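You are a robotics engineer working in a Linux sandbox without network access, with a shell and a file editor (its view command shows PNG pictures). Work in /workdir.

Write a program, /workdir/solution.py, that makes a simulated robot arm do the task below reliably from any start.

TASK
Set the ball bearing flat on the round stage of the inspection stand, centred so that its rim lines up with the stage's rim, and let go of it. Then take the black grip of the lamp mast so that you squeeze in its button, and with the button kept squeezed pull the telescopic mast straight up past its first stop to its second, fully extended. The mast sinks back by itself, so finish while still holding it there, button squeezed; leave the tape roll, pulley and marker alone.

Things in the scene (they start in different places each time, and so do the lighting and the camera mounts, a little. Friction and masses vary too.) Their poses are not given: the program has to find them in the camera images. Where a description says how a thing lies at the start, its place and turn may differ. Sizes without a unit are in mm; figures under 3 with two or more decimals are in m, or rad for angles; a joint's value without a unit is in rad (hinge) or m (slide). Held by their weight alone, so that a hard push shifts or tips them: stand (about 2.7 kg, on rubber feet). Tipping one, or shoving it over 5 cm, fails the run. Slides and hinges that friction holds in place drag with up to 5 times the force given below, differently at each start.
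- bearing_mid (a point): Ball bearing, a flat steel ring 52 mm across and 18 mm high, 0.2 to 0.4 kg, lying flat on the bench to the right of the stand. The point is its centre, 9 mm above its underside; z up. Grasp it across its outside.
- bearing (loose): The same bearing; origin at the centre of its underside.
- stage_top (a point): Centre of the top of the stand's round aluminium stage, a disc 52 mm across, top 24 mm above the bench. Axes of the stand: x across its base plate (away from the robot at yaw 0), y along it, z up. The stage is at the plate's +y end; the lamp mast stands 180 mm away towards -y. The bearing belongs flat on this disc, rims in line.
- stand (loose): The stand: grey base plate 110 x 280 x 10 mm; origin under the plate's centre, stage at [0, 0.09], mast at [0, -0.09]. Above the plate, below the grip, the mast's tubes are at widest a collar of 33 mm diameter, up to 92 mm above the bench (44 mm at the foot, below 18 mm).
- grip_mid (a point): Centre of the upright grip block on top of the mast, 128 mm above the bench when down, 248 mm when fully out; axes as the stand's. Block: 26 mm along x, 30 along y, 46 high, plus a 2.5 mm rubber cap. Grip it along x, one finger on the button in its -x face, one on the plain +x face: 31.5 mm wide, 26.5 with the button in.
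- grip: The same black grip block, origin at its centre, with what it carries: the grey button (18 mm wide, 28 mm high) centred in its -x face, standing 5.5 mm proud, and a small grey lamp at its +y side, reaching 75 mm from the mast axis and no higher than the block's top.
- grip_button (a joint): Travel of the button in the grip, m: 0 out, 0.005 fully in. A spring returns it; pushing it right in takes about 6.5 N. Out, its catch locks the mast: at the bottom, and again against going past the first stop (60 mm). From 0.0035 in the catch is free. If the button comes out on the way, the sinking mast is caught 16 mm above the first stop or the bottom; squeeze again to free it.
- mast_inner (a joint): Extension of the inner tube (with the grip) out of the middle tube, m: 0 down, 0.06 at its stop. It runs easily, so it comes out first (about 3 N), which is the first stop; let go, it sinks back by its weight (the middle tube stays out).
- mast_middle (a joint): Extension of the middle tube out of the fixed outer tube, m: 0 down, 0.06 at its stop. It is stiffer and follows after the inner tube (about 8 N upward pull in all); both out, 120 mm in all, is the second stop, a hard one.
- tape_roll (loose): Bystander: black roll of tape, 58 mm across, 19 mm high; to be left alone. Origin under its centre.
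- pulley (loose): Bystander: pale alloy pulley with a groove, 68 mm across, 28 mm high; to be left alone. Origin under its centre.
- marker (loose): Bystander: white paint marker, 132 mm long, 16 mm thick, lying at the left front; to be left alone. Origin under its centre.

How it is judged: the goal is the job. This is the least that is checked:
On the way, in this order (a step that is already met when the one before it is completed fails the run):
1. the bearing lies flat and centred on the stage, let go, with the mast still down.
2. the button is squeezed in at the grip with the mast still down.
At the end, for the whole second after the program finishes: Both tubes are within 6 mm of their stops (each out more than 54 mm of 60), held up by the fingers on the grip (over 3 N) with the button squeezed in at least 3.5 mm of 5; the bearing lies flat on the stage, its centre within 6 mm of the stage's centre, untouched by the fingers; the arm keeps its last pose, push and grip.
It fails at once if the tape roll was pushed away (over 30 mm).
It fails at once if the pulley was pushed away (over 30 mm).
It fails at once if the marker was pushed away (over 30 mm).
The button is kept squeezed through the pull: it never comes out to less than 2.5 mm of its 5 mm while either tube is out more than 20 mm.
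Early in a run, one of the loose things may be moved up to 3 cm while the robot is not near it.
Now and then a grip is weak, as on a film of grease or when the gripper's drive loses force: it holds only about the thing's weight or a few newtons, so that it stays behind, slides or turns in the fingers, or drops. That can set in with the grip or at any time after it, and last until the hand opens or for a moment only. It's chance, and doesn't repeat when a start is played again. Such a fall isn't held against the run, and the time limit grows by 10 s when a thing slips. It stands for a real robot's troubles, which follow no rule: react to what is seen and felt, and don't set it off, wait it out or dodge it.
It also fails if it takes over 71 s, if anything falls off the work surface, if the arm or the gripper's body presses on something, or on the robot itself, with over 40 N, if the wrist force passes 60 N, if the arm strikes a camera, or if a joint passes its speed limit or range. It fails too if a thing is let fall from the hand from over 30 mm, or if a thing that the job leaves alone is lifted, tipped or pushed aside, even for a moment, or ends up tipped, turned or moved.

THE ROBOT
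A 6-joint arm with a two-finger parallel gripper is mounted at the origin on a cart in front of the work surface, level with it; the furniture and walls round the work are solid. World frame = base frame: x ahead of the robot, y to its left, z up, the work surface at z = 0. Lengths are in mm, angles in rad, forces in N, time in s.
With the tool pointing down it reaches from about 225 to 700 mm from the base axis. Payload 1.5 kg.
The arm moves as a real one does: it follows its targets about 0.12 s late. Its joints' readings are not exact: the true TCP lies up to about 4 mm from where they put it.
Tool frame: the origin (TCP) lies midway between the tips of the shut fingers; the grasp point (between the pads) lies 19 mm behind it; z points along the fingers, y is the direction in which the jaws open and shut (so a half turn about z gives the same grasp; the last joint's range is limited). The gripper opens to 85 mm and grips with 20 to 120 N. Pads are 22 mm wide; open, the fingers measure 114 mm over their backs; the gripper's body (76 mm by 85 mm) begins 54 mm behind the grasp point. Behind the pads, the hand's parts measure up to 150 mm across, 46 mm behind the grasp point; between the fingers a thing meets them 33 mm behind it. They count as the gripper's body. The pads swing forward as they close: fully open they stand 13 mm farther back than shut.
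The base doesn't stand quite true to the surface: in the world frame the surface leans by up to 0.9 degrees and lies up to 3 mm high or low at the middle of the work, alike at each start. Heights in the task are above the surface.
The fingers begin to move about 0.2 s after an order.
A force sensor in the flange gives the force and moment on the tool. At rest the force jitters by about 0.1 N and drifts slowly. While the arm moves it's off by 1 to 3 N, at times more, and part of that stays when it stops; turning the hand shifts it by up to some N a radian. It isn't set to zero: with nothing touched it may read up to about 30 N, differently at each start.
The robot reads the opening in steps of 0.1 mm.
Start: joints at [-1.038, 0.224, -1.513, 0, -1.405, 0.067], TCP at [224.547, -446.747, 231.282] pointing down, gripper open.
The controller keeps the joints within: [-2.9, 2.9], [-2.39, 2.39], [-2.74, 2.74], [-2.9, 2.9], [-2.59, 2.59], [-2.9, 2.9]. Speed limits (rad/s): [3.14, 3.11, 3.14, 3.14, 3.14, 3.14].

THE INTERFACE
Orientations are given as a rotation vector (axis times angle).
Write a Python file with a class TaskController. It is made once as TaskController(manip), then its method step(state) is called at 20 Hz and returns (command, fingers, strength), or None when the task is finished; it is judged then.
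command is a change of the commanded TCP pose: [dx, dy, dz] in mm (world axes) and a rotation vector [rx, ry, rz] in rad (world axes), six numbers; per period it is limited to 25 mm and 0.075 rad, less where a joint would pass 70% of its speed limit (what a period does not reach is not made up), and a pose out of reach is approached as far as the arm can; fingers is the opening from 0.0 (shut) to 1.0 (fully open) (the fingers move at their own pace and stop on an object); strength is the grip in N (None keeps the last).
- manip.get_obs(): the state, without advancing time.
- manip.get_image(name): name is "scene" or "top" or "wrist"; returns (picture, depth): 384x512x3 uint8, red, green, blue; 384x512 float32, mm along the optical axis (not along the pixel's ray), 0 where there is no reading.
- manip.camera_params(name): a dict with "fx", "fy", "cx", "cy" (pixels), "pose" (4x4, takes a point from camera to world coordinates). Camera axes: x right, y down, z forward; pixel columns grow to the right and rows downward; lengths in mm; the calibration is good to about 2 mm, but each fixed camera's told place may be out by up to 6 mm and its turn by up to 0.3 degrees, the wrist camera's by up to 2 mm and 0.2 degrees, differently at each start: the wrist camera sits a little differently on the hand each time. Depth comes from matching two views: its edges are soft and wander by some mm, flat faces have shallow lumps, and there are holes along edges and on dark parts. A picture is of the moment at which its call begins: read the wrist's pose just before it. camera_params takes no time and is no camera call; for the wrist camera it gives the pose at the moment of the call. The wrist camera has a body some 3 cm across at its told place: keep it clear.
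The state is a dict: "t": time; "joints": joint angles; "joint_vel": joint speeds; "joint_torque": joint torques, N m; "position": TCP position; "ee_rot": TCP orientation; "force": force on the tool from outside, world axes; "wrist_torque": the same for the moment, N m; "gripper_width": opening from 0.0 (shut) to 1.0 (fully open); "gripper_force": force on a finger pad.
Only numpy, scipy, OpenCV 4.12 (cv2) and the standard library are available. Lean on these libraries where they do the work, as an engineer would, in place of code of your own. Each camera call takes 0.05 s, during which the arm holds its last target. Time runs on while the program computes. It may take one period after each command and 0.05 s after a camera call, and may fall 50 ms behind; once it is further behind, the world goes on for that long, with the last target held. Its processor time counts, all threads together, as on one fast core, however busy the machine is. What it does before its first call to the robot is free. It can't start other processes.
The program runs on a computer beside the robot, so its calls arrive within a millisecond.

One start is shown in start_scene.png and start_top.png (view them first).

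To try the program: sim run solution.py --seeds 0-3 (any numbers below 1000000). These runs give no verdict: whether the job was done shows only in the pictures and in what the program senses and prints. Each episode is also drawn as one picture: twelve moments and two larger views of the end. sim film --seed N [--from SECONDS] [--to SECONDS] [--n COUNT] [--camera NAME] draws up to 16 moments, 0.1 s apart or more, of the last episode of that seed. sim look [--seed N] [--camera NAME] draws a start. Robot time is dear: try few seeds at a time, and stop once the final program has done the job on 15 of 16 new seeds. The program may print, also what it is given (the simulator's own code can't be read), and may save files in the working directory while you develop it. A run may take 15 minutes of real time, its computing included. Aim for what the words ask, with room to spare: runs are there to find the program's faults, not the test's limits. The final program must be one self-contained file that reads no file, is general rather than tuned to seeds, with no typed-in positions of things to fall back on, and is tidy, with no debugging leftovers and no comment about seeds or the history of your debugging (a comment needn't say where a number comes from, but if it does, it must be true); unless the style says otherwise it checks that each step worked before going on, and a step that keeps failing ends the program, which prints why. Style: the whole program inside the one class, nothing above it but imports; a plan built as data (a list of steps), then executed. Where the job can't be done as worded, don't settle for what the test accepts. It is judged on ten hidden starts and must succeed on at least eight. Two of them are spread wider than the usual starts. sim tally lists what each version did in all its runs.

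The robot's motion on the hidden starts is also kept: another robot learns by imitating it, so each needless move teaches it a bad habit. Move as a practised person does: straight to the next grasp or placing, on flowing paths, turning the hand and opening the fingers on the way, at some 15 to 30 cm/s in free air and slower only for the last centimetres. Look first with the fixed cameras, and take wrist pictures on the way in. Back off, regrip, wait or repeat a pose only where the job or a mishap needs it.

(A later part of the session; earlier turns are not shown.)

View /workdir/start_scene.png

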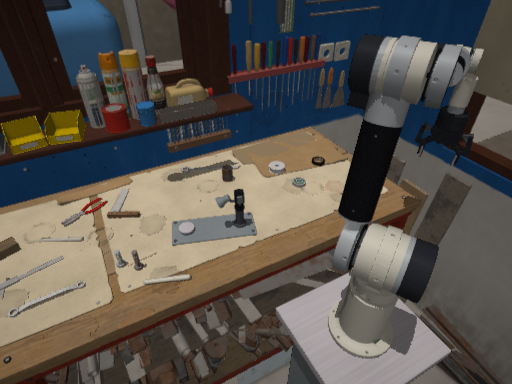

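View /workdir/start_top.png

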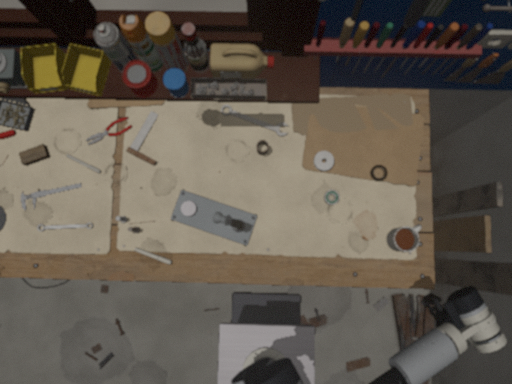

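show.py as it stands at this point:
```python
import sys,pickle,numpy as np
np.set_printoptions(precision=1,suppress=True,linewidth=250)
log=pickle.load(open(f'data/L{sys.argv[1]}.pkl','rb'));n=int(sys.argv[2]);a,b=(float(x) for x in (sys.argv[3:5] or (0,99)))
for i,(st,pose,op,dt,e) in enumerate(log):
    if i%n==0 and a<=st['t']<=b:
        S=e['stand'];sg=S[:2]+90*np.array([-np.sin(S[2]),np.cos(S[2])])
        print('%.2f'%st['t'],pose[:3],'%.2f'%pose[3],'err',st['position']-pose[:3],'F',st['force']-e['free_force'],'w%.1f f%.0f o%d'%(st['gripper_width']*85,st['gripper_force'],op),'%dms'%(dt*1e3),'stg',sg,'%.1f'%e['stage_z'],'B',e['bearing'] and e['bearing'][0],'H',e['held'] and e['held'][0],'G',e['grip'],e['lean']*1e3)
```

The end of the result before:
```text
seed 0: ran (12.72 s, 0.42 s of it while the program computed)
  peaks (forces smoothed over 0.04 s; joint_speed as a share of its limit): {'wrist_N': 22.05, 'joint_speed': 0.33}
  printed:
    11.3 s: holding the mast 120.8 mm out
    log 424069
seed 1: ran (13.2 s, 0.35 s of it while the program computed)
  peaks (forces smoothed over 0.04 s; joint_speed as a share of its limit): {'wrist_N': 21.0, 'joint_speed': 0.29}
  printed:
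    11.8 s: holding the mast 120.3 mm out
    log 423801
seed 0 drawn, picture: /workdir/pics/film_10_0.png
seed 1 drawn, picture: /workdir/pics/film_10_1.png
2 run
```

```bash
cd /workdir; python3 show.py 424069 1; python3 show.py 423801 3 4 20
```

View /workdir/pics/film_10_0.png

```text
0.00 [ 226.7 -443.7  229.5] -1.11 err [-2.2 -2.8  1.2] F [0. 0. 0.] w85.0 f0 o72 256ms stg [652.6 161.5] 31.5 B [ 494.  -110.    23.3] H None G None [-3.3  9.9]
0.38 [ 242.7 -423.7  221. ] -1.11 err [-18.2 -22.8   9.7] F [-0.  -0.1  0.2] w85.0 f0 o72 0ms stg [652.6 161.5] 31.5 B [ 494.  -110.    23.3] H None G None [-3.3  9.9]
0.42 [ 249.  -415.8  217.6] -1.11 err [-24.2 -30.3  12.9] F [-2.2 -1.4  1.5] w85.0 f0 o72 0ms stg [652.6 161.5] 31.5 B [ 494.  -110.    23.3] H None G None [-3.3  9.9]
0.47 [ 256.5 -406.5  213.6] -1.11 err [-27.9 -35.7  14.7] F [-0.8 -2.5  0. ] w85.0 f0 o72 0ms stg [652.6 161.5] 31.5 B [ 494.  -110.    23.3] H None G None [-3.3  9.9]
0.53 [ 264.5 -396.5  209.4] -1.11 err [-28.7 -37.1  14.7] F [-0.9 -0.9 -1.9] w85.0 f0 o72 0ms stg [652.6 161.5] 31.5 B [ 494.  -110.    23.3] H None G None [-3.3  9.9]
0.57 [ 272.5 -386.5  205.1] -1.12 err [-28.4 -35.8  14. ] F [-2.   1.6 -2.2] w79.5 f0 o72 0ms stg [652.6 161.5] 31.5 B [ 494.  -110.    23.3] H None G None [-3.3  9.9]
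0.62 [ 280.5 -376.5  200.8] -1.13 err [-27.9 -34.5  13.6] F [-1.6  0.6 -1.1] w73.2 f0 o72 0ms stg [652.6 161.5] 31.5 B [ 494.  -110.    23.3] H None G None [-3.3  9.9]
0.68 [ 288.5 -366.5  196.6] -1.14 err [-27.5 -33.9  13.7] F [-2.5  0.8  0.4] w72.0 f0 o72 0ms stg [652.6 161.5] 31.5 B [ 494.  -110.    23.3] H None G None [-3.3  9.9]
0.72 [ 296.5 -356.5  192.3] -1.16 err [-27.1 -33.8  13.9] F [-1.4 -1.6 -0.3] w72.0 f0 o72 0ms stg [652.6 161.5] 31.5 B [ 494.  -110.    23.3] H None G None [-3.3  9.9]
0.78 [ 304.5 -346.5  188. ] -1.18 err [-27.  -33.8  14. ] F [-2.3  0.3  1.3] w72.0 f0 o72 0ms stg [652.6 161.5] 31.5 B [ 494.  -110.    23.3] H None G None [-3.3  9.9]
0.82 [ 312.5 -336.5  183.7] -1.19 err [-26.9 -33.9  14.1] F [-1.4 -0.7  0.4] w72.0 f0 o72 0ms stg [652.6 161.5] 31.5 B [ 494.  -110.    23.3] H None G None [-3.3  9.9]
0.88 [ 320.5 -326.6  179.5] -1.21 err [-26.9 -33.9  14.1] F [-0.3 -0.3 -0.8] w72.0 f0 o72 0ms stg [652.6 161.5] 31.5 B [ 494.  -110.    23.3] H None G None [-3.3  9.9]
0.93 [ 328.5 -316.6  175.2] -1.24 err [-26.9 -34.   14.1] F [ 0.  -0.8 -1.6] w72.0 f0 o72 0ms stg [652.6 161.5] 31.5 B [ 494.  -110.    23.3] H None G None [-3.3  9.9]
0.97 [ 336.5 -306.6  170.9] -1.26 err [-27.  -34.   14.1] F [-1.4 -0.7 -0.6] w72.0 f0 o72 0ms stg [652.6 161.5] 31.5 B [ 494.  -110.    23.3] H None G None [-3.3  9.9]
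1.02 [ 344.5 -296.6  166.7] -1.28 err [-27.  -34.1  14.2] F [ 3.2  1.  -0.1] w72.0 f0 o72 0ms stg [652.6 161.5] 31.5 B [ 494.  -110.    23.3] H None G None [-3.3  9.9]
1.07 [ 352.5 -286.6  162.4] -1.30 err [-27.  -34.2  14.3] F [ 0.1  1.1 -0. ] w72.0 f0 o72 0ms stg [652.6 161.5] 31.5 B [ 494.  -110.    23.3] H None G None [-3.3  9.9]
1.12 [ 360.6 -276.6  158.1] -1.33 err [-27.  -34.4  14.8] F [ 0.5  0.6 -0.3] w72.0 f0 o72 0ms stg [652.6 161.5] 31.5 B [ 494.  -110.    23.3] H None G None [-3.3  9.9]
1.18 [ 368.6 -266.6  153.8] -1.35 err [-26.8 -34.6  15.9] F [ 1.1 -1.5 -0.1] w72.0 f0 o72 0ms stg [652.6 161.5] 31.5 B [ 494.  -110.    23.3] H None G None [-3.3  9.9]
1.23 [ 376.6 -256.6  149.5] -1.38 err [-26.6 -34.9  17.2] F [ 1.6 -0.5  0.1] w72.0 f0 o72 0ms stg [652.6 161.5] 31.5 B [ 494.  -110.    23.3] H None G None [-3.3  9.9]
1.27 [ 392.5 -236.6  140.9] -1.42 err [-34.4 -45.2  22.3] F [ 0.3 -0.7  0.5] w72.0 f0 o72 27ms stg [652.6 161.5] 31.5 B [ 494.  -110.    23.3] H None G None [-2.1 12.4]
1.38 [ 400.5 -226.7  136.5] -1.44 err [-28.8 -37.9  19.3] F [ 1.2  1.  -1.7] w72.0 f0 o72 0ms stg [652.6 161.5] 31.5 B [ 494.  -110.    23.3] H None G None [-2.1 12.4]
1.43 [ 408.5 -216.7  132.2] -1.46 err [-30.7 -40.5  20.5] F [ 1.  -1.9 -1.5] w72.0 f0 o72 0ms stg [652.6 161.5] 31.5 B [ 494.  -110.    23.3] H None G None [-2.1 12.4]
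1.48 [ 416.5 -206.7  127.8] -1.48 err [-30.4 -41.   20.9] F [ 1.1 -1.2  0.7] w72.0 f0 o72 0ms stg [652.6 161.5] 31.5 B [ 494.  -110.    23.3] H None G None [-2.1 12.4]
1.52 [ 432.4 -186.9  118.7] -1.51 err [-36.7 -49.3  25. ] F [ 1.  -0.1  1.1] w72.0 f0 o72 28ms stg [652.6 161.5] 31.5 B [ 494.  -110.    23.3] H None G None [-3.2 13.4]
1.62 [ 440.2 -177.1  113.6] -1.52 err [-29.8 -37.9  19.7] F [2.7 0.4 1.4] w72.0 f0 o72 0ms stg [652.6 161.5] 31.5 B [ 494.  -110.    23.3] H None G None [-3.2 13.4]
1.68 [ 447.9 -167.5  108. ] -1.53 err [-32.3 -39.1  20.8] F [ 0.9 -2.4  0.4] w72.0 f0 o72 0ms stg [652.6 161.5] 31.5 B [ 494.  -110.    23.3] H None G None [-3.2 13.4]
1.73 [ 455.4 -158.2  101.8] -1.53 err [-32.8 -38.5  21.7] F [ 2.2 -0.3 -0.5] w72.0 f0 o72 0ms stg [652.6 161.5] 31.5 B [ 494.  -110.    23.3] H None G None [-3.2 13.4]
1.77 [ 465.  -139.1   82.6] -1.53 err [-33.2 -46.2  35. ] F [ 1.7  0.6 -0.4] w72.0 f0 o72 28ms stg [652.6 161.5] 31.5 B [ 488.4 -108.1   18. ] H None G None [-4.1 13.4]
1.88 [ 470.8 -131.1   73.2] -1.53 err [-23.7 -34.5  32.7] F [ 3.2 -0.8  0.1] w72.0 f0 o72 0ms stg [652.6 161.5] 31.5 B [ 488.4 -108.1   18. ] H None G None [-4.1 13.4]
1.93 [ 480.4 -118.9   52.4] -1.53 err [-28.  -39.4  47.9] F [ 4.1 -1.2  0.9] w72.0 f0 o72 20ms stg [652.6 161.5] 31.5 B [ 488.5 -108.6   18. ] H None G None [-4.4 12.6]
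2.02 [ 483.4 -115.    42.7] -1.53 err [-20.9 -27.8  42.4] F [ 3.5 -0.4 -0.6] w72.0 f0 o72 0ms stg [652.6 161.5] 31.5 B [ 488.5 -108.6   18. ] H None G None [-4.4 12.6]
2.08 [ 487.1 -110.4   24.1] -1.53 err [-20.5 -26.1  53.2] F [ 2.1 -1.7  0.9] w72.0 f0 o72 20ms stg [652.6 161.5] 31.5 B [ 488.6 -108.6   18. ] H None G None [-4.4 12.6]
2.17 [ 487.8 -109.5   17.9] -1.53 err [-12.9 -14.7  39.3] F [ 1.3 -0.6  0.1] w72.0 f0 o72 0ms stg [652.6 161.5] 31.5 B [ 488.6 -108.6   18. ] H None G None [-4.4 12.6]
2.23 [ 488.4 -109.     8.3] -1.53 err [-10.4 -11.   39.4] F [ 1.2 -1.4  1.5] w72.0 f0 o72 19ms stg [652.6 161.5] 31.5 B [ 488.6 -108.8   18. ] H None G None [-4.4 12.6]
2.33 [ 488.5 -108.9    5.6] -1.53 err [-5.4 -4.4 21.1] F [ 3.1  0.3 -0.2] w72.0 f0 o72 0ms stg [652.6 161.5] 31.5 B [ 488.6 -108.8   18. ] H None G None [-4.4 12.6]
2.38 [ 488.6 -108.9    3.6] -1.53 err [-4.2 -2.9 15.6] F [ 1.4 -1.3 -0.6] w72.0 f0 o72 0ms stg [652.6 161.5] 31.5 B [ 488.6 -108.8   18. ] H None G None [-4.4 12.6]
2.42 [ 488.6 -108.8    2. ] -1.53 err [-2.9 -2.2 11.2] F [ 2.6 -0.8 -1. ] w72.0 f0 o72 0ms stg [652.6 161.5] 31.5 B [ 488.6 -108.8   18. ] H None G None [-4.4 12.6]
2.48 [ 488.6 -108.8    2. ] -1.53 err [-2.  -1.7  6.9] F [ 2.3 -0.8 -0.7] w72.0 f0 o72 0ms stg [652.6 161.5] 31.5 B [ 488.6 -108.8   18. ] H None G None [-4.4 12.6]
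2.52 [ 488.6 -108.8    2. ] -1.53 err [-1.5 -1.5  4. ] F [ 2.1 -1.5 -0.2] w72.0 f0 o72 0ms stg [652.6 161.5] 31.5 B [ 488.6 -108.8   18. ] H None G None [-4.4 12.6]
2.58 [ 488.6 -108.8    2. ] -1.53 err [-1.1 -1.3  2.4] F [ 2.8 -1.3  0.1] w72.0 f0 o72 0ms stg [652.6 161.5] 31.5 B [ 488.6 -108.8   18. ] H None G None [-4.4 12.6]
2.62 [ 488.6 -108.8    2. ] -1.53 err [-0.8 -1.1  1.6] F [0. 0. 0.] w72.0 f0 o0 0ms stg [652.6 161.5] 31.5 B [ 488.6 -108.8   18. ] H None G None [-4.4 12.6]
2.67 [ 488.6 -108.8    2. ] -1.53 err [-0.6 -1.   1.3] F [0. 0. 0.] w72.0 f0 o0 0ms stg [652.6 161.5] 31.5 B [ 488.6 -108.8   18. ] H None G None [-4.4 12.6]
2.73 [ 488.6 -108.8    2. ] -1.53 err [-0.4 -0.8  1.2] F [0. 0. 0.] w72.0 f0 o0 0ms stg [652.6 161.5] 31.5 B [ 488.6 -108.8   18. ] H None G None [-4.4 12.6]
2.77 [ 488.6 -108.8    2. ] -1.53 err [-0.3 -0.7  1.1] F [0. 0. 0.] w72.0 f0 o0 0ms stg [652.6 161.5] 31.5 B [ 488.6 -108.8   18. ] H None G None [-4.4 12.6]
2.83 [ 488.6 -108.8    2. ] -1.53 err [-0.3 -0.6  1. ] F [0. 0. 0.] w72.0 f0 o0 0ms stg [652.6 161.5] 31.5 B [ 488.6 -108.8   18. ] H None G None [-4.4 12.6]
2.88 [ 488.6 -108.8    2. ] -1.53 err [-0.3 -0.5  0.9] F [ 0.1 -0.3 -0.4] w66.3 f0 o0 0ms stg [652.6 161.5] 31.5 B [ 488.6 -108.8   18. ] H None G None [-4.4 12.6]
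2.92 [ 488.6 -108.8    2. ] -1.53 err [-0.4 -0.4  0.7] F [ 0.6 -0.2 -0.2] w59.1 f0 o0 0ms stg [652.6 161.5] 31.5 B [ 488.6 -108.8   18. ] H None G None [-4.4 12.6]
2.98 [ 488.6 -108.8    2. ] -1.53 err [-0.2 -0.3  0.7] F [ 0.4 -0.3  0.9] w51.8 f0 o0 0ms stg [652.6 161.5] 31.5 B [ 488.6 -108.8   18. ] H None G None [-4.4 12.6]
3.02 [ 488.6 -108.8    2. ] -1.53 err [ 0.4 -0.4  1. ] F [-3.6  0.3 10.9] w49.5 f40 o0 0ms stg [652.6 161.5] 31.5 B [ 488.6 -108.8   18. ] H None G None [-4.4 12.6]
3.08 [ 488.6 -108.8    5.8] -1.53 err [ 0.5 -0.5 -2.7] F [-0.6  0.   5.2] w49.4 f40 o0 26ms stg [652.6 161.5] 31.5 B None H [ -0.4   0.  -14.9] G None [-4.4 12.6]
3.17 [ 488.7 -108.7   11.3] -1.53 err [ 0.5 -0.6 -8.2] F [-0.7  0.1  5.2] w49.4 f40 o0 0ms stg [652.6 161.5] 31.5 B None H [ -0.4   0.  -14.9] G None [-4.4 12.6]
3.23 [ 488.8 -108.5   18.5] -1.53 err [  0.4  -0.8 -15.4] F [-0.4  0.   5.3] w49.4 f40 o0 0ms stg [652.6 161.5] 31.5 B None H [ -0.4   0.  -14.9] G None [-4.4 12.6]
3.27 [ 489.  -108.1   27.5] -1.53 err [ -0.4  -1.  -24. ] F [ 0.6  0.6 -3.8] w49.4 f42 o0 0ms stg [652.6 161.5] 31.5 B None H [ -0.4   0.  -14.9] G None [-4.4 12.6]
3.33 [ 490.3 -106.    52.4] -1.53 err [ -3.4  -2.8 -45.7] F [ 0.4 -1.2 -4.5] w49.4 f42 o0 21ms stg [652.6 161.5] 31.5 B None H [ -0.4  -0.  -14.8] G None [-4.4 12.6]
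3.42 [ 491.4 -104.2   65.7] -1.53 err [ -3.7  -4.1 -45.4] F [-0.6 -0.3 -2.8] w49.4 f42 o0 0ms stg [652.6 161.5] 31.5 B None H [ -0.4  -0.  -14.8] G None [-4.4 12.6]
3.48 [ 492.9 -101.8   78.9] -1.54 err [ -4.4  -5.9 -49.7] F [-0.   0.2 -4.8] w49.4 f42 o0 0ms stg [652.6 161.5] 31.5 B None H [ -0.4  -0.  -14.8] G None [-4.4 12.6]
3.52 [494.7 -98.8  92. ] -1.54 err [ -6.   -7.6 -50.5] F [ 0.5 -0.  -5.2] w49.4 f42 o0 0ms stg [652.6 161.5] 31.5 B None H [ -0.4  -0.  -14.8] G None [-4.4 12.6]
3.58 [497.8 -90.3 117.2] -1.54 err [ -7.7 -14.3 -60.8] F [-0.1 -0.9 -3.2] w49.4 f42 o0 27ms stg [644.5 163.3] 31.5 B None H [ -0.5  -0.  -14.9] G None [-4.4 12.6]
3.67 [500.3 -84.9 129.3] -1.54 err [ -4.7 -15.5 -45.1] F [-0.7 -0.7 -1.4] w49.4 f42 o0 0ms stg [644.5 163.3] 31.5 B None H [ -0.5  -0.  -14.9] G None [-4.4 12.6]
3.73 [503.4 -78.8 140.8] -1.54 err [ -6.9 -18.9 -46.7] F [-1.5 -1.1 -3.4] w49.4 f42 o0 0ms stg [644.5 163.3] 31.5 B None H [ -0.5  -0.  -14.9] G None [-4.4 12.6]
3.77 [507.  -71.8 151.6] -1.54 err [-10.2 -21.5 -46. ] F [-0.6 -1.8 -2.9] w49.4 f42 o0 0ms stg [644.5 163.3] 31.5 B None H [ -0.5  -0.  -14.9] G None [-4.4 12.6]
3.83 [516.1 -55.7 170.9] -1.55 err [-17.  -31.7 -51.4] F [ 0.8 -0.8 -2.4] w49.4 f42 o0 30ms stg [645.2 162.8] 31.5 B None H [ -0.4  -0.  -14.9] G None [-6.1  8.7]
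3.92 [521.1 -46.6 179.3] -1.55 err [-13.9 -29.2 -34.5] F [-0.5  0.1 -1.9] w49.4 f42 o0 0ms stg [645.2 162.8] 31.5 B None H [ -0.4  -0.  -14.9] G None [-6.1  8.7]
3.98 [526.6 -36.9 186.7] -1.55 err [-16.7 -32.9 -33.5] F [-0.9 -1.7 -3.1] w49.4 f42 o0 0ms stg [645.2 162.8] 31.5 B None H [ -0.4  -0.  -14.9] G None [-6.1  8.7]
4.03 [532.3 -26.7 193.3] -1.55 err [-19.2 -34.7 -30.7] F [-1.8  0.4 -3.5] w49.4 f42 o0 0ms stg [645.2 162.8] 31.5 B None H [ -0.4  -0.  -14.9] G None [-6.1  8.7]
4.08 [545.   -6.  204.2] -1.55 err [-26.  -45.2 -29.6] F [ 0.4 -1.5 -0.6] w49.4 f42 o0 30ms stg [646.2 162.2] 31.5 B None H [ -0.5  -0.  -14.9] G None [-7.9  6.4]
4.17 [551.5   5.  208.2] -1.56 err [-19.7 -36.9 -14.8] F [ 0.5 -1.6 -0.8] w49.4 f42 o0 0ms stg [646.2 162.2] 31.5 B None H [ -0.5  -0.  -14.9] G None [-7.9  6.4]
4.22 [558.2  16.3 210.7] -1.56 err [-22.4 -39.9 -12.3] F [-0.2 -3.1 -1.8] w49.4 f42 o0 0ms stg [646.2 162.2] 31.5 B None H [ -0.5  -0.  -14.9] G None [-7.9  6.4]
4.28 [565.   27.8 211.7] -1.56 err [-24.  -40.8  -8.2] F [-0.7 -1.5 -1.3] w49.4 f42 o0 0ms stg [646.2 162.2] 31.5 B None H [ -0.5  -0.  -14.9] G None [-7.9  6.4]
4.33 [578.6  50.4 208.6] -1.56 err [-30.  -50.7   0.2] F [-1.9 -0.3 -1.6] w49.4 f42 o0 31ms stg [646.1 161.9] 31.5 B None H [ -0.4  -0.  -14.9] G None [-9.2  5.3]
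4.42 [585.4  61.5 205. ] -1.56 err [-22.1 -38.8   9.8] F [-0.4  0.2 -1.6] w49.4 f42 o0 0ms stg [646.1 161.9] 31.5 B None H [ -0.4  -0.  -14.9] G None [-9.2  5.3]
4.47 [591.9  72.3 200.5] -1.57 err [-24.  -40.6  14.6] F [-0.3  0.2 -2.7] w49.4 f42 o0 0ms stg [646.1 161.9] 31.5 B None H [ -0.4  -0.  -14.9] G None [-9.2  5.3]
4.53 [598.4  82.9 195.1] -1.57 err [-24.1 -40.2  18.8] F [-0.2  0.2 -2. ] w49.4 f42 o0 0ms stg [646.1 161.9] 31.5 B None H [ -0.4  -0.  -14.9] G None [-9.2  5.3]
4.58 [610.9 102.8 182.2] -1.57 err [-28.4 -47.   29.1] F [-0.   0.3 -2.4] w49.4 f42 o0 28ms stg [646.4 161.5] 31.5 B None H [ -0.5  -0.1 -14.8] G None [-10.5   5.4]
4.67 [616.6 112.1 174.3] -1.57 err [-20.6 -34.   28. ] F [ 0.4 -0.8 -2.4] w49.4 f42 o0 0ms stg [646.4 161.5] 31.5 B None H [ -0.5  -0.1 -14.8] G None [-10.5   5.4]
4.72 [621.9 120.8 165.5] -1.57 err [-21.5 -34.5  32.2] F [-0.4 -1.1 -1.7] w49.4 f42 o0 0ms stg [646.4 161.5] 31.5 B None H [ -0.5  -0.1 -14.8] G None [-10.5   5.4]
4.78 [626.7 128.7 155.7] -1.57 err [-20.9 -32.8  36.3] F [-1.4 -2.4 -0.6] w49.4 f42 o0 0ms stg [646.4 161.5] 31.5 B None H [ -0.5  -0.1 -14.8] G None [-10.5   5.4]
4.83 [634.6 141.8 133.5] -1.57 err [-22.8 -35.1  50.7] F [ 0.1 -0.1 -2.4] w49.4 f42 o0 31ms stg [646.4 161.4] 31.5 B None H [ -0.4  -0.1 -14.8] G None [-12.1   6. ]
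4.92 [637.8 146.9 121.4] -1.57 err [-15.2 -22.3  44. ] F [ 1.   1.  -1.8] w49.4 f42 o0 0ms stg [646.4 161.4] 31.5 B None H [ -0.4  -0.1 -14.8] G None [-12.1   6. ]
4.97 [640.2 151.  109.4] -1.57 err [-14.4 -20.4  47.8] F [-0.5 -1.6 -1.5] w49.4 f42 o0 0ms stg [646.4 161.4] 31.5 B None H [ -0.4  -0.1 -14.8] G None [-12.1   6. ]
5.03 [642.1 154.   97.9] -1.57 err [-11.7 -17.   49.3] F [ 0.5 -0.7 -1. ] w49.4 f42 o0 0ms stg [646.4 161.4] 31.5 B None H [ -0.4  -0.1 -14.8] G None [-12.1   6. ]
5.08 [644.6 157.7  73.8] -1.57 err [ -9.5 -14.   60.8] F [ 0.5 -1.  -3.1] w49.4 f42 o0 30ms stg [646.7 161.4] 25.6 B None H [ -0.4  -0.1 -14.8] G None [-13.2   6.2]
5.17 [645.4 159.   64.2] -1.57 err [-6.1 -6.5 44.5] F [-0.9 -2.2 -3.8] w49.4 f42 o0 0ms stg [646.7 161.4] 25.6 B None H [ -0.4  -0.1 -14.8] G None [-13.2   6.2]
5.22 [646.3 160.5  47.7] -1.57 err [-5.3 -5.6 51.3] F [ 1.1 -1.5 -1.2] w49.4 f42 o0 33ms stg [646.8 161.6] 25.7 B None H [ -0.4  -0.1 -14.8] G None [-13.9   6.2]
5.33 [646.5 160.7  43.3] -1.57 err [-0.5 -1.6 35.6] F [-0.3  0.3 -4. ] w49.4 f42 o0 0ms stg [646.8 161.6] 25.7 B None H [ -0.4  -0.1 -14.8] G None [-13.9   6.2]
5.38 [646.5 161.1  36.6] -1.57 err [ 1.4 -0.6 33.4] F [ 0.2  0.8 -1.4] w49.4 f42 o0 31ms stg [646.6 161.8] 25.9 B None H [ -0.5  -0.1 -14.8] G None [-13.9   6.2]
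5.47 [646.5 161.2  34.7] -1.57 err [ 2.   0.6 18.6] F [-0.2  0.1 -2.5] w49.4 f42 o0 0ms stg [646.6 161.8] 25.9 B None H [ -0.5  -0.1 -14.8] G None [-13.9   6.2]
5.53 [646.5 161.2  33.3] -1.57 err [ 1.4  0.5 14.2] F [-0.1 -0.8 -1.5] w49.4 f42 o0 0ms stg [646.6 161.8] 25.9 B None H [ -0.5  -0.1 -14.8] G None [-13.9   6.2]
5.58 [646.5 161.3  32.2] -1.57 err [ 1.2  0.6 10.5] F [-0.2  0.1 -2.3] w49.4 f42 o0 0ms stg [646.6 161.8] 25.9 B None H [ -0.5  -0.1 -14.8] G None [-13.9   6.2]
5.62 [646.5 161.3  31.3] -1.57 err [0.8 0.6 7.8] F [-0.6  0.5 -2.5] w49.4 f42 o0 0ms stg [646.6 161.8] 25.9 B None H [ -0.5  -0.1 -14.8] G None [-13.9   6.2]
5.67 [646.5 161.3  30.6] -1.57 err [0.6 0.5 6. ] F [ 0.8 -0.1 -1.8] w49.4 f42 o0 0ms stg [646.6 161.8] 25.9 B None H [ -0.5  -0.1 -14.8] G None [-13.9   6.2]
5.72 [646.5 161.3  30. ] -1.57 err [0.5 0.5 4.9] F [ 0.9 -0.8 -1.7] w49.4 f42 o0 0ms stg [646.6 161.8] 25.9 B None H [ -0.5  -0.1 -14.8] G None [-13.9   6.2]
< truncated lines 93-129 >
...] H None G [579.7  -7.  154.4] [-14.3   5.6]
7.97 [579.1  -6.7 113. ] -1.96 err [ 1.6  5.3 19.6] F [ 0.8 -2.7 -0.1] w58.0 f0 o58 0ms stg [646.5 160.7] 25.9 B [646.7 161.2  42.9] H None G [579.7  -7.  154.4] [-14.3   5.6]
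8.03 [579.1  -6.8 111.9] -1.96 err [ 1.7  4.2 15.2] F [ 2.  -1.9 -1. ] w58.0 f0 o58 0ms stg [646.5 160.7] 25.9 B [646.7 161.2  42.9] H None G [579.7  -7.  154.4] [-14.3   5.6]
8.07 [579.1  -6.8 111.9] -1.96 err [ 1.5  3.4 10.3] F [ 2.3 -0.8 -0.7] w58.0 f0 o58 0ms stg [646.5 160.7] 25.9 B [646.7 161.2  42.9] H None G [579.7  -7.  154.4] [-14.3   5.6]
8.12 [579.1  -6.8 111.9] -1.96 err [1.  2.7 6.5] F [ 1.3 -1.8 -0. ] w58.0 f0 o58 0ms stg [646.5 160.7] 25.9 B [646.7 161.2  42.9] H None G [579.7  -7.  154.4] [-14.3   5.6]
8.18 [579.1  -6.8 111.9] -1.96 err [0.7 2.1 4. ] F [ 1.6 -1.6 -0.3] w58.0 f0 o58 0ms stg [646.5 160.7] 25.9 B [646.7 161.2  42.9] H None G [579.7  -7.  154.4] [-14.3   5.6]
8.22 [579.1  -6.8 111.9] -1.96 err [0.6 1.6 2.8] F [ 1.6 -2.1  0.5] w58.0 f0 o58 0ms stg [646.5 160.7] 25.9 B [646.7 161.2  42.9] H None G [579.7  -7.  154.4] [-14.3   5.6]
8.28 [579.1  -6.8 111.9] -1.96 err [0.6 1.2 2.2] F [0. 0. 0.] w58.0 f0 o0 0ms stg [646.5 160.7] 25.9 B [646.7 161.2  42.9] H None G [579.7  -7.  154.4] [-14.3   5.6]
8.32 [579.1  -6.8 111.9] -1.96 err [0.7 0.7 2. ] F [0. 0. 0.] w58.0 f0 o0 0ms stg [646.5 160.7] 25.9 B [646.7 161.2  42.9] H None G [579.7  -7.  154.4] [-14.3   5.6]
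8.38 [579.1  -6.8 111.9] -1.96 err [0.6 0.4 1.8] F [0. 0. 0.] w58.0 f0 o0 0ms stg [646.5 160.7] 25.9 B [646.7 161.2  42.9] H None G [579.7  -7.  154.4] [-14.3   5.6]
8.43 [579.1  -6.8 111.9] -1.96 err [0.6 0.2 1.6] F [0. 0. 0.] w58.0 f0 o0 0ms stg [646.5 160.7] 25.9 B [646.7 161.2  42.9] H None G [579.7  -7.  154.4] [-14.3   5.6]
8.47 [579.1  -6.8 111.9] -1.96 err [0.5 0.  1.4] F [0. 0. 0.] w58.0 f0 o0 0ms stg [646.5 160.7] 25.9 B [646.7 161.2  42.9] H None G [579.7  -7.  154.4] [-14.3   5.6]
8.53 [579.1  -6.8 111.9] -1.96 err [ 0.4 -0.1  1.2] F [-0.1  0.3 -0.6] w52.1 f0 o0 0ms stg [646.5 160.7] 25.9 B [646.7 161.2  42.9] H None G [579.7  -7.  154.4] [-14.3   5.6]
8.57 [579.1  -6.8 111.9] -1.96 err [ 0.3 -0.2  1. ] F [ 0.2  0.  -0.7] w44.9 f0 o0 0ms stg [646.5 160.7] 25.9 B [646.7 161.2  42.9] H None G [579.7  -7.  154.4] [-14.3   5.6]
8.62 [579.1  -6.8 111.9] -1.96 err [ 0.3 -0.2  0.9] F [ 0.3 -0.2 -0.7] w37.4 f0 o0 0ms stg [646.5 160.7] 25.9 B [646.7 161.2  42.9] H None G [579.7  -7.  154.4] [-14.3   5.6]
8.68 [579.1  -6.8 111.9] -1.96 err [ 0.1 -0.2  0.9] F [-4.4  1.9  3.5] w30.0 f2 o0 0ms stg [646.5 160.7] 25.9 B [646.7 161.2  42.9] H None G [579.7  -7.  154.4] [-14.3   5.6]
8.72 [579.1  -6.8 111.9] -1.96 err [ 0.2 -0.2  1. ] F [-2.9  1.2 12. ] w25.4 f53 o0 0ms stg [646.5 160.7] 25.9 B [646.7 161.2  42.9] H None G [579.7  -7.  154.4] [-14.3   5.6]
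8.78 [579.1  -6.7 113.6] -1.96 err [ 0.2 -0.2 -0.8] F [-2.3  1.3 10.6] w25.4 f53 o0 43ms stg [646.5 160.7] 25.9 B [646.7 161.2  42.9] H None G [579.7  -7.  154.4] [-14.3   5.6]
8.93 [579.   -6.8 120.1] -1.96 err [ 0.2 -0.2 -7.3] F [-2.9  1.3 11.1] w25.4 f53 o0 13ms stg [646.5 160.7] 25.9 B [646.7 161.2  42.9] H None G [579.7  -7.  154.4] [-14.3   5.6]
9.03 [579.   -6.9 127.1] -1.96 err [  0.2  -0.1 -14.3] F [-2.8  1.4 10.9] w25.4 f53 o0 17ms stg [646.5 160.7] 25.9 B [646.7 161.2  42.9] H None G [579.7  -7.  154.4] [-14.3   5.6]
9.12 [579.4  -6.9 134.1] -1.96 err [ -0.7  -0.1 -21.1] F [ 4.3  1.8 -1.2] w25.4 f52 o0 14ms stg [646.5 160.7] 25.9 B [646.7 161.2  42.9] H None G [579.7  -7.  154.4] [-14.3   5.6]
9.22 [579.6  -6.9 141.1] -1.96 err [ -1.5  -0.1 -24.3] F [ 5.9  1.  -8. ] w25.4 f52 o0 14ms stg [646.5 160.7] 25.9 B [646.7 161.2  42.9] H None G [579.7  -7.  154.4] [-14.3   5.6]
9.32 [579.9  -6.9 148.1] -1.96 err [ -1.5  -0.1 -24.1] F [ 5.7  1.  -7.2] w25.4 f53 o0 16ms stg [646.5 160.7] 25.9 B [646.7 161.2  42.9] H None G [579.7  -7.  154.4] [-14.3   5.6]
9.43 [580.1  -7.  155.1] -1.96 err [ -1.6   0.  -24. ] F [ 4.8 -0.  -6.9] w25.4 f52 o0 16ms stg [646.5 160.7] 25.9 B [646.7 161.2  42.9] H None G [579.7  -7.  154.4] [-14.3   5.6]
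9.53 [580.2  -7.1 162.1] -1.96 err [ -1.6  -0.1 -22.3] F [ 4.2  1.1 -7.9] w25.4 f53 o0 18ms stg [646.5 160.7] 25.9 B [646.7 161.2  42.9] H None G [579.7  -7.  154.4] [-14.3   5.6]
9.62 [580.3  -7.1 169.1] -1.96 err [ -1.4  -0.1 -20. ] F [ 3.8  1.  -6.5] w25.4 f52 o0 14ms stg [646.5 160.7] 25.9 B [646.7 161.2  42.9] H None G [579.7  -7.  154.4] [-14.3   5.6]
9.72 [580.3  -7.2 176.1] -1.96 err [ -1.3  -0.1 -18.4] F [ 0.9  0.6 -8.1] w25.4 f52 o0 15ms stg [646.5 160.7] 25.9 B [646.7 161.2  42.9] H None G [579.7  -7.  154.4] [-14.3   5.6]
9.82 [580.3  -7.3 183.1] -1.96 err [ -1.1  -0.1 -17.6] F [ 1.   0.8 -7.2] w25.4 f52 o0 13ms stg [646.5 160.7] 25.9 B [646.7 161.2  42.9] H None G [579.7  -7.  154.4] [-14.3   5.6]
9.93 [580.3  -7.3 190.1] -1.96 err [ -1.   -0.2 -17. ] F [-0.4  0.9 -7.6] w25.4 f52 o0 16ms stg [646.5 160.7] 25.9 B [646.7 161.2  42.9] H None G [579.7  -7.  154.4] [-14.3   5.6]
10.03 [580.4  -7.4 197.1] -1.96 err [ -1.1  -0.1 -18.3] F [  0.5   2.  -18.2] w25.4 f51 o0 15ms stg [646.5 160.7] 25.9 B [646.7 161.2  42.9] H None G [579.7  -7.  154.4] [-14.3   5.6]
10.12 [580.4  -7.5 204.1] -1.96 err [ -1.   -0.1 -18. ] F [  1.    1.9 -17.3] w25.4 f51 o0 15ms stg [646.5 160.7] 25.9 B [646.7 161.2  42.9] H None G [579.7  -7.  154.4] [-14.3   5.6]
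10.22 [580.4  -7.5 211.1] -1.96 err [ -0.8  -0.1 -17.1] F [ -1.7   1.3 -16.4] w25.4 f51 o0 14ms stg [646.5 160.7] 25.9 B [646.7 161.2  42.9] H None G [579.7  -7.  154.4] [-14.3   5.6]
10.32 [580.4  -7.6 218.1] -1.96 err [ -0.7  -0.1 -16.7] F [ -0.7   0.7 -16.2] w25.4 f51 o0 14ms stg [646.5 160.7] 25.9 B [646.7 161.2  42.9] H None G [579.7  -7.  154.4] [-14.3   5.6]
10.43 [580.4  -7.7 225.1] -1.96 err [ -0.6  -0.1 -16.4] F [ -1.    0.9 -16.3] w25.4 f51 o0 18ms stg [646.5 160.7] 25.9 B [646.7 161.2  42.9] H None G [579.7  -7.  154.4] [-14.3   5.6]
10.53 [580.5  -7.7 229.1] -1.96 err [ -0.5  -0.1 -13.2] F [ -1.7   0.2 -16.2] w25.4 f50 o0 15ms stg [646.5 160.7] 25.9 B [646.7 161.2  42.9] H None G [579.7  -7.  154.4] [-14.3   5.6]
10.62 [580.5  -7.7 231. ] -1.96 err [-0.3 -0.2 -8.1] F [ -1.3  -0.2 -15.7] w25.4 f50 o0 14ms stg [646.5 160.7] 25.9 B [646.7 161.2  42.9] H None G [579.7  -7.  154.4] [-14.3   5.6]
10.72 [580.4  -7.8 232. ] -1.96 err [-0.  -0.2 -3.9] F [ -1.7  -0.2 -15.5] w25.4 f50 o0 20ms stg [646.5 160.7] 25.9 B [646.7 161.2  42.9] H None G [579.7  -7.  154.4] [-14.3   5.6]
10.82 [580.4  -7.8 232.5] -1.96 err [ 0.  -0.2 -1.8] F [ -2.   -0.4 -15.8] w25.4 f50 o0 0ms stg [646.5 160.7] 25.9 B [646.7 161.2  42.9] H None G [579.7  -7.  154.4] [-14.3   5.6]
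10.88 [580.4  -7.8 233. ] -1.96 err [-0.  -0.2 -1.5] F [ -1.9   0.2 -15.8] w25.4 f50 o0 0ms stg [646.5 160.7] 25.9 B [646.7 161.2  42.9] H None G [579.7  -7.  154.4] [-14.3   5.6]
10.93 [580.4  -7.8 233.5] -1.96 err [-0.  -0.2 -1.4] F [ -1.7   0.1 -16.5] w25.4 f50 o0 0ms stg [646.5 160.7] 25.9 B [646.7 161.2  42.9] H None G [579.7  -7.  154.4] [-14.3   5.6]
10.97 [580.4  -7.8 234. ] -1.96 err [-0.  -0.2 -1.3] F [ -1.4  -0.1 -16.2] w25.4 f50 o0 0ms stg [646.5 160.7] 25.9 B [646.7 161.2  42.9] H None G [579.7  -7.  154.4] [-14.3   5.6]
11.03 [580.4  -7.8 234.5] -1.96 err [-0.  -0.2 -1.3] F [ -1.5   0.4 -18.4] w25.4 f50 o0 0ms stg [646.5 160.7] 25.9 B [646.7 161.2  42.9] H None G [579.7  -7.  154.4] [-14.3   5.6]
11.07 [580.4  -7.8 233.5] -1.96 err [ 0.1 -0.2 -0. ] F [ -0.1   1.3 -21.1] w25.4 f50 o0 0ms stg [646.5 160.7] 25.9 B [646.7 161.2  42.9] H None G [579.7  -7.  154.4] [-14.3   5.6]
11.12 [580.4  -7.8 233.5] -1.96 err [ 0.3 -0.1  0.2] F [  0.1   1.8 -21.9] w25.4 f50 o0 0ms stg [646.5 160.7] 25.9 B [646.7 161.2  42.9] H None G [579.7  -7.  154.4] [-14.3   5.6]
11.18 [580.4  -7.8 233.5] -1.96 err [ 0.1 -0.1  0.3] F [ -0.5   2.2 -22.9] w25.4 f50 o0 0ms stg [646.5 160.7] 25.9 B [646.7 161.2  42.9] H None G [579.7  -7.  154.4] [-14.3   5.6]
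11.22 [580.4  -7.8 233.5] -1.96 err [ 0.1 -0.1  0.3] F [  0.2   2.4 -22.3] w25.4 f50 o0 14ms stg [646.5 160.7] 25.9 B [646.7 161.2  42.9] H None G [579.7  -7.  154.4] [-14.3   5.6]
4.03 [506.3 -97.2 207. ] -1.17 err [ -1.5 -51.1  -1.9] F [ 0.6  0.3 -4.4] w49.5 f42 o0 0ms stg [555.6 311.7] 25.6 B None H [ -0.5  -0.  -14.8] G None [-6.7 12.1]
4.23 [512.9 -43.7 210.4] -1.10 err [ -1.4 -47.8   1.2] F [ 2.1 -0.4 -4. ] w49.5 f42 o0 0ms stg [555.6 311.7] 25.6 B None H [ -0.6   0.1 -14.7] G None [-9.1 10.1]
4.38 [518.5   2.7 211. ] -1.02 err [ -3.3 -53.7   1.8] F [ 2.   1.6 -2. ] w49.5 f42 o0 37ms stg [554.4 302.3] 25.6 B None H [ -0.5   0.  -14.8] G None [-11.3   8.8]
4.58 [523.1  41.2 209.8] -0.97 err [ -4.5 -41.6   5. ] F [ 2.3 -0.9 -1.5] w49.5 f42 o0 0ms stg [554.4 302.3] 25.6 B None H [ -0.5   0.  -14.8] G None [-11.3   8.8]
4.78 [530.3  93.9 205.9] -0.91 err [ -6.  -48.2   8.4] F [ 1.9 -1.5 -3.9] w49.5 f42 o0 0ms stg [555.2 301.9] 25.6 B None H [ -0.5   0.  -14.8] G None [-12.6   7.8]
4.98 [536.7 146.5 198.6] -0.87 err [ -4.7 -46.   11.5] F [ 1.3 -0.3 -1.7] w49.5 f42 o0 0ms stg [555.1 301.4] 25.6 B None H [ -0.5   0.1 -14.8] G None [-13.6   7. ]
5.13 [543.2 198.2 186.2] -0.84 err [ -6.4 -58.7  19.1] F [ 3.8  1.3 -2.5] w49.5 f42 o0 46ms stg [555.3 301.2] 25.6 B None H [ -0.5  -0.1 -14.7] G None [-14.1   6.1]
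5.33 [547.7 235.  170.2] -0.84 err [ -6.2 -46.3  24.2] F [ 1.2 -0.5 -2.8] w49.5 f42 o0 0ms stg [555.3 301.2] 25.6 B None H [ -0.5  -0.1 -14.7] G None [-14.1   6.1]
5.53 [552.6 274.1 135.5] -0.84 err [ -6.2 -36.9  38.3] F [ 3.2  0.5 -1.5] w49.5 f42 o0 0ms stg [555.5 300.6] 26.6 B None H [ -0.5  -0.  -14.8] G None [-15.1   5.8]
5.73 [555.1 294.2  88.4] -0.84 err [ -3.4 -17.4  47.4] F [ 1.9  4.1 -3.5] w49.5 f42 o0 0ms stg [555.5 300.6] 27.0 B None H [ -0.5  -0.  -14.7] G None [-15.8   5.5]
5.93 [556.  299.9  46.1] -0.84 err [-0.4 -5.  49.5] F [ 2.3  1.6 -3. ] w49.5 f42 o0 31ms stg [555.8 300.5] 27.3 B None H [ -0.4   0.1 -14.7] G None [-16.6   5.2]
6.18 [556.1 300.3  35.4] -0.84 err [ 1.4  0.9 15.9] F [ 2.5  1.8 -3.8] w49.5 f42 o0 0ms stg [555.7 300.7] 27.5 B None H [ -0.5   0.1 -14.7] G None [-16.6   5.2]
6.33 [556.1 300.4  32.5] -0.84 err [0.7 0.6 7. ] F [ 2.   2.2 -4.2] w49.5 f42 o0 0ms stg [555.7 300.7] 27.5 B None H [ -0.5   0.1 -14.7] G None [-16.6   5.2]
6.48 [556.1 300.4  30.7] -0.84 err [0.4 0.4 4.1] F [ 3.2  1.6 -3.7] w49.5 f42 o0 0ms stg [555.7 300.7] 27.5 B None H [ -0.5   0.1 -14.7] G None [-16.6   5.2]
6.63 [556.1 300.5  28.9] -0.84 err [0.2 0.3 3.3] F [ 3.4  1.9 -3. ] w49.5 f42 o0 0ms stg [555.7 300.7] 27.5 B None H [ -0.5   0.1 -14.7] G None [-16.6   5.2]
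6.78 [556.1 300.5  29.4] -0.84 err [0.3 0.  1. ] F [1.4 1.7 5.5] w49.5 f43 o72 0ms stg [555.7 300.7] 27.5 B [556.2 300.8  45.1] H None G None [-16.6   5.2]
6.93 [556.1 300.5  29.4] -0.84 err [0.5 0.1 1. ] F [1.4 1.8 5.3] w49.5 f43 o72 0ms stg [555.7 300.7] 27.5 B [556.2 300.8  45.1] H None G None [-16.6   5.2]
7.08 [556.1 300.4  33.1] -0.84 err [ 0.4  0.  -2.9] F [3.1 1.6 1. ] w62.6 f0 o72 2ms stg [555.7 300.7] 27.5 B [556.2 300.8  45.1] H None G [620.7 131.3 157. ] [-16.6   5.2]
7.23 [556.3 299.8  54.9] -0.84 err [ -0.3   0.5 -24.5] F [ 3.3  1.5 -1.5] w72.0 f0 o72 0ms stg [555.7 300.7] 27.5 B [556.2 300.8  45.1] H None G [620.7 131.3 157. ] [-16.6   5.2]
7.43 [558.9 293.1 105.5] -0.88 err [ -4.9   6.  -48.9] F [ 3.3  2.  -0.1] w72.0 f0 o72 0ms stg [555.4 301.6] 27.5 B [556.2 300.4  45. ] H None G [620.7 131.3 157. ] [-16.6   5.2]
7.58 [566.4 273.3 154.9] -0.98 err [-11.   23.1 -60.3] F [ 1.4  2.1 -0.7] w72.0 f0 o58 33ms stg [555.8 300.3] 27.5 B [555.9 300.3  44.9] H None G [620.7 131.3 157. ] [-16.7   5.1]
7.78 [576.6 246.2 182.8] -1.07 err [-14.1  34.6 -39.1] F [1.  0.1 0.4] w72.0 f0 o58 0ms stg [555.8 300.3] 27.5 B [555.9 300.3  44.9] H None G [620.7 131.3 157. ] [-16.7   5.1]
7.98 [594.7 198.3 194.4] -1.18 err [-17.9  48.7 -11.2] F [0.8 2.4 2. ] w58.0 f0 o58 0ms stg [555.7 300. ] 27.5 B [555.6 300.3  44.9] H None G [620.7 131.3 157. ] [-16.8   5.1]
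8.18 [611.2 153.3 170.4] -1.21 err [-15.2  43.   22.5] F [ 1.8  0.  -0.7] w58.0 f0 o58 0ms stg [555.7 300.2] 27.5 B [555.6 300.9  44.9] H None G [620.1 131.3 154.8] [-16.4   4.9]
8.38 [619.6 131.6 126.6] -1.21 err [-8.  27.8 52.1] F [0.7 1.  3.3] w58.0 f0 o58 28ms stg [555.9 300.7] 27.5 B [555.2 301.2  44.8] H None G [620.7 130.3 154.6] [-16.6   5.3]
8.63 [620.3 130.4 113.2] -1.21 err [-0.8  3.1 18. ] F [ 0.9  0.9 -0.1] w58.0 f0 o58 0ms stg [555.5 301.7] 27.5 B [555.2 301.2  44.8] H None G [621.1 130.2 154.6] [-16.9   5.7]
8.78 [620.3 130.4 112.1] -1.21 err [0.2 1.1 5.7] F [ 1.9  0.9 -0.6] w58.0 f0 o58 0ms stg [555.5 301.7] 27.5 B [555.2 301.2  44.8] H None G [621.1 130.2 154.6] [-16.9   5.7]
8.93 [620.3 130.4 112.1] -1.21 err [0.3 0.4 2. ] F [0. 0. 0.] w58.0 f0 o0 0ms stg [555.5 301.7] 27.5 B [555.2 301.2  44.8] H None G [621.1 130.2 154.6] [-16.9   5.7]
9.08 [620.3 130.4 112.1] -1.21 err [ 0.5 -0.1  1.6] F [-0.2  0.2 -0.1] w52.1 f0 o0 0ms stg [555.5 301.7] 27.5 B [555.2 301.2  44.8] H None G [621.1 130.2 154.6] [-16.9   5.7]
9.23 [620.3 130.4 112.1] -1.21 err [ 0.2 -0.5  1.1] F [-4.5 -0.9  4.5] w30.0 f2 o0 0ms stg [555.5 301.7] 27.5 B [555.2 301.2  44.8] H None G [621.1 130.2 154.6] [-16.9   5.7]
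9.48 [620.3 130.3 120.4] -1.21 err [ 0.4 -0.3 -7. ] F [ 0.3  1.6 10.5] w25.4 f53 o0 17ms stg [555.5 301.7] 27.5 B [555.2 301.2  44.8] H None G [621.1 130.2 154.6] [-16.9   5.7]
9.78 [621.  130.2 141.4] -1.21 err [ -0.6  -0.3 -24.3] F [ 6.4  1.6 -4.3] w25.4 f52 o0 16ms stg [555.5 301.7] 27.5 B [555.2 301.2  44.8] H None G [621.1 130.2 154.6] [-16.9   5.7]
10.08 [621.7 130.1 162.4] -1.21 err [ -0.8  -0.4 -24.3] F [ 5.8  1.6 -4.7] w25.4 f52 o0 20ms stg [555.5 301.7] 27.5 B [555.2 301.2  44.8] H None G [621.1 130.2 154.6] [-16.9   5.7]
10.38 [622.  130.  183.4] -1.21 err [ -0.7  -0.5 -18.9] F [ 2.8  1.1 -4.4] w25.4 f52 o0 18ms stg [555.5 301.7] 27.5 B [555.2 301.2  44.8] H None G [621.1 130.2 154.6] [-16.9   5.7]
10.68 [622.1 129.7 204.4] -1.21 err [ -0.6  -0.5 -17.6] F [ 1.1  0.3 -9.3] w25.4 f52 o0 18ms stg [555.5 301.7] 27.5 B [555.2 301.2  44.8] H None G [621.1 130.2 154.6] [-16.9   5.7]
10.98 [622.2 129.5 225.4] -1.21 err [ -0.3  -0.4 -16.3] F [ 0.8  0.3 -8.9] w25.4 f51 o0 14ms stg [555.5 301.7] 27.5 B [555.2 301.2  44.8] H None G [621.1 130.2 154.6] [-16.9   5.7]
11.28 [622.2 129.4 232.5] -1.21 err [-0.1 -0.4 -4. ] F [-0.2  0.1 -9. ] w25.4 f51 o0 14ms stg [555.5 301.7] 27.5 B [555.2 301.2  44.8] H None G [621.1 130.2 154.6] [-16.9   5.7]
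11.48 [622.2 129.4 234. ] -1.21 err [-0.1 -0.4 -1.4] F [ 0.2 -0.1 -9.1] w25.4 f51 o0 0ms stg [555.5 301.7] 27.5 B [555.2 301.2  44.8] H None G [621.1 130.2 154.6] [-16.9   5.7]
11.63 [622.2 129.4 234. ] -1.21 err [-0.2 -0.4 -0.2] F [  0.6  -0.3 -16.4] w25.4 f50 o0 0ms stg [555.5 301.7] 27.5 B [555.2 301.2  44.8] H None G [621.1 130.2 154.6] [-16.9   5.7]
11.78 [622.2 129.4 234. ] -1.21 err [-0.2 -0.4 -0.1] F [  1.3  -0.7 -18.8] w25.4 f50 o0 16ms stg [555.5 301.7] 27.5 B [555.2 301.2  44.8] H None G [621.1 130.2 154.6] [-16.9   5.7]
```

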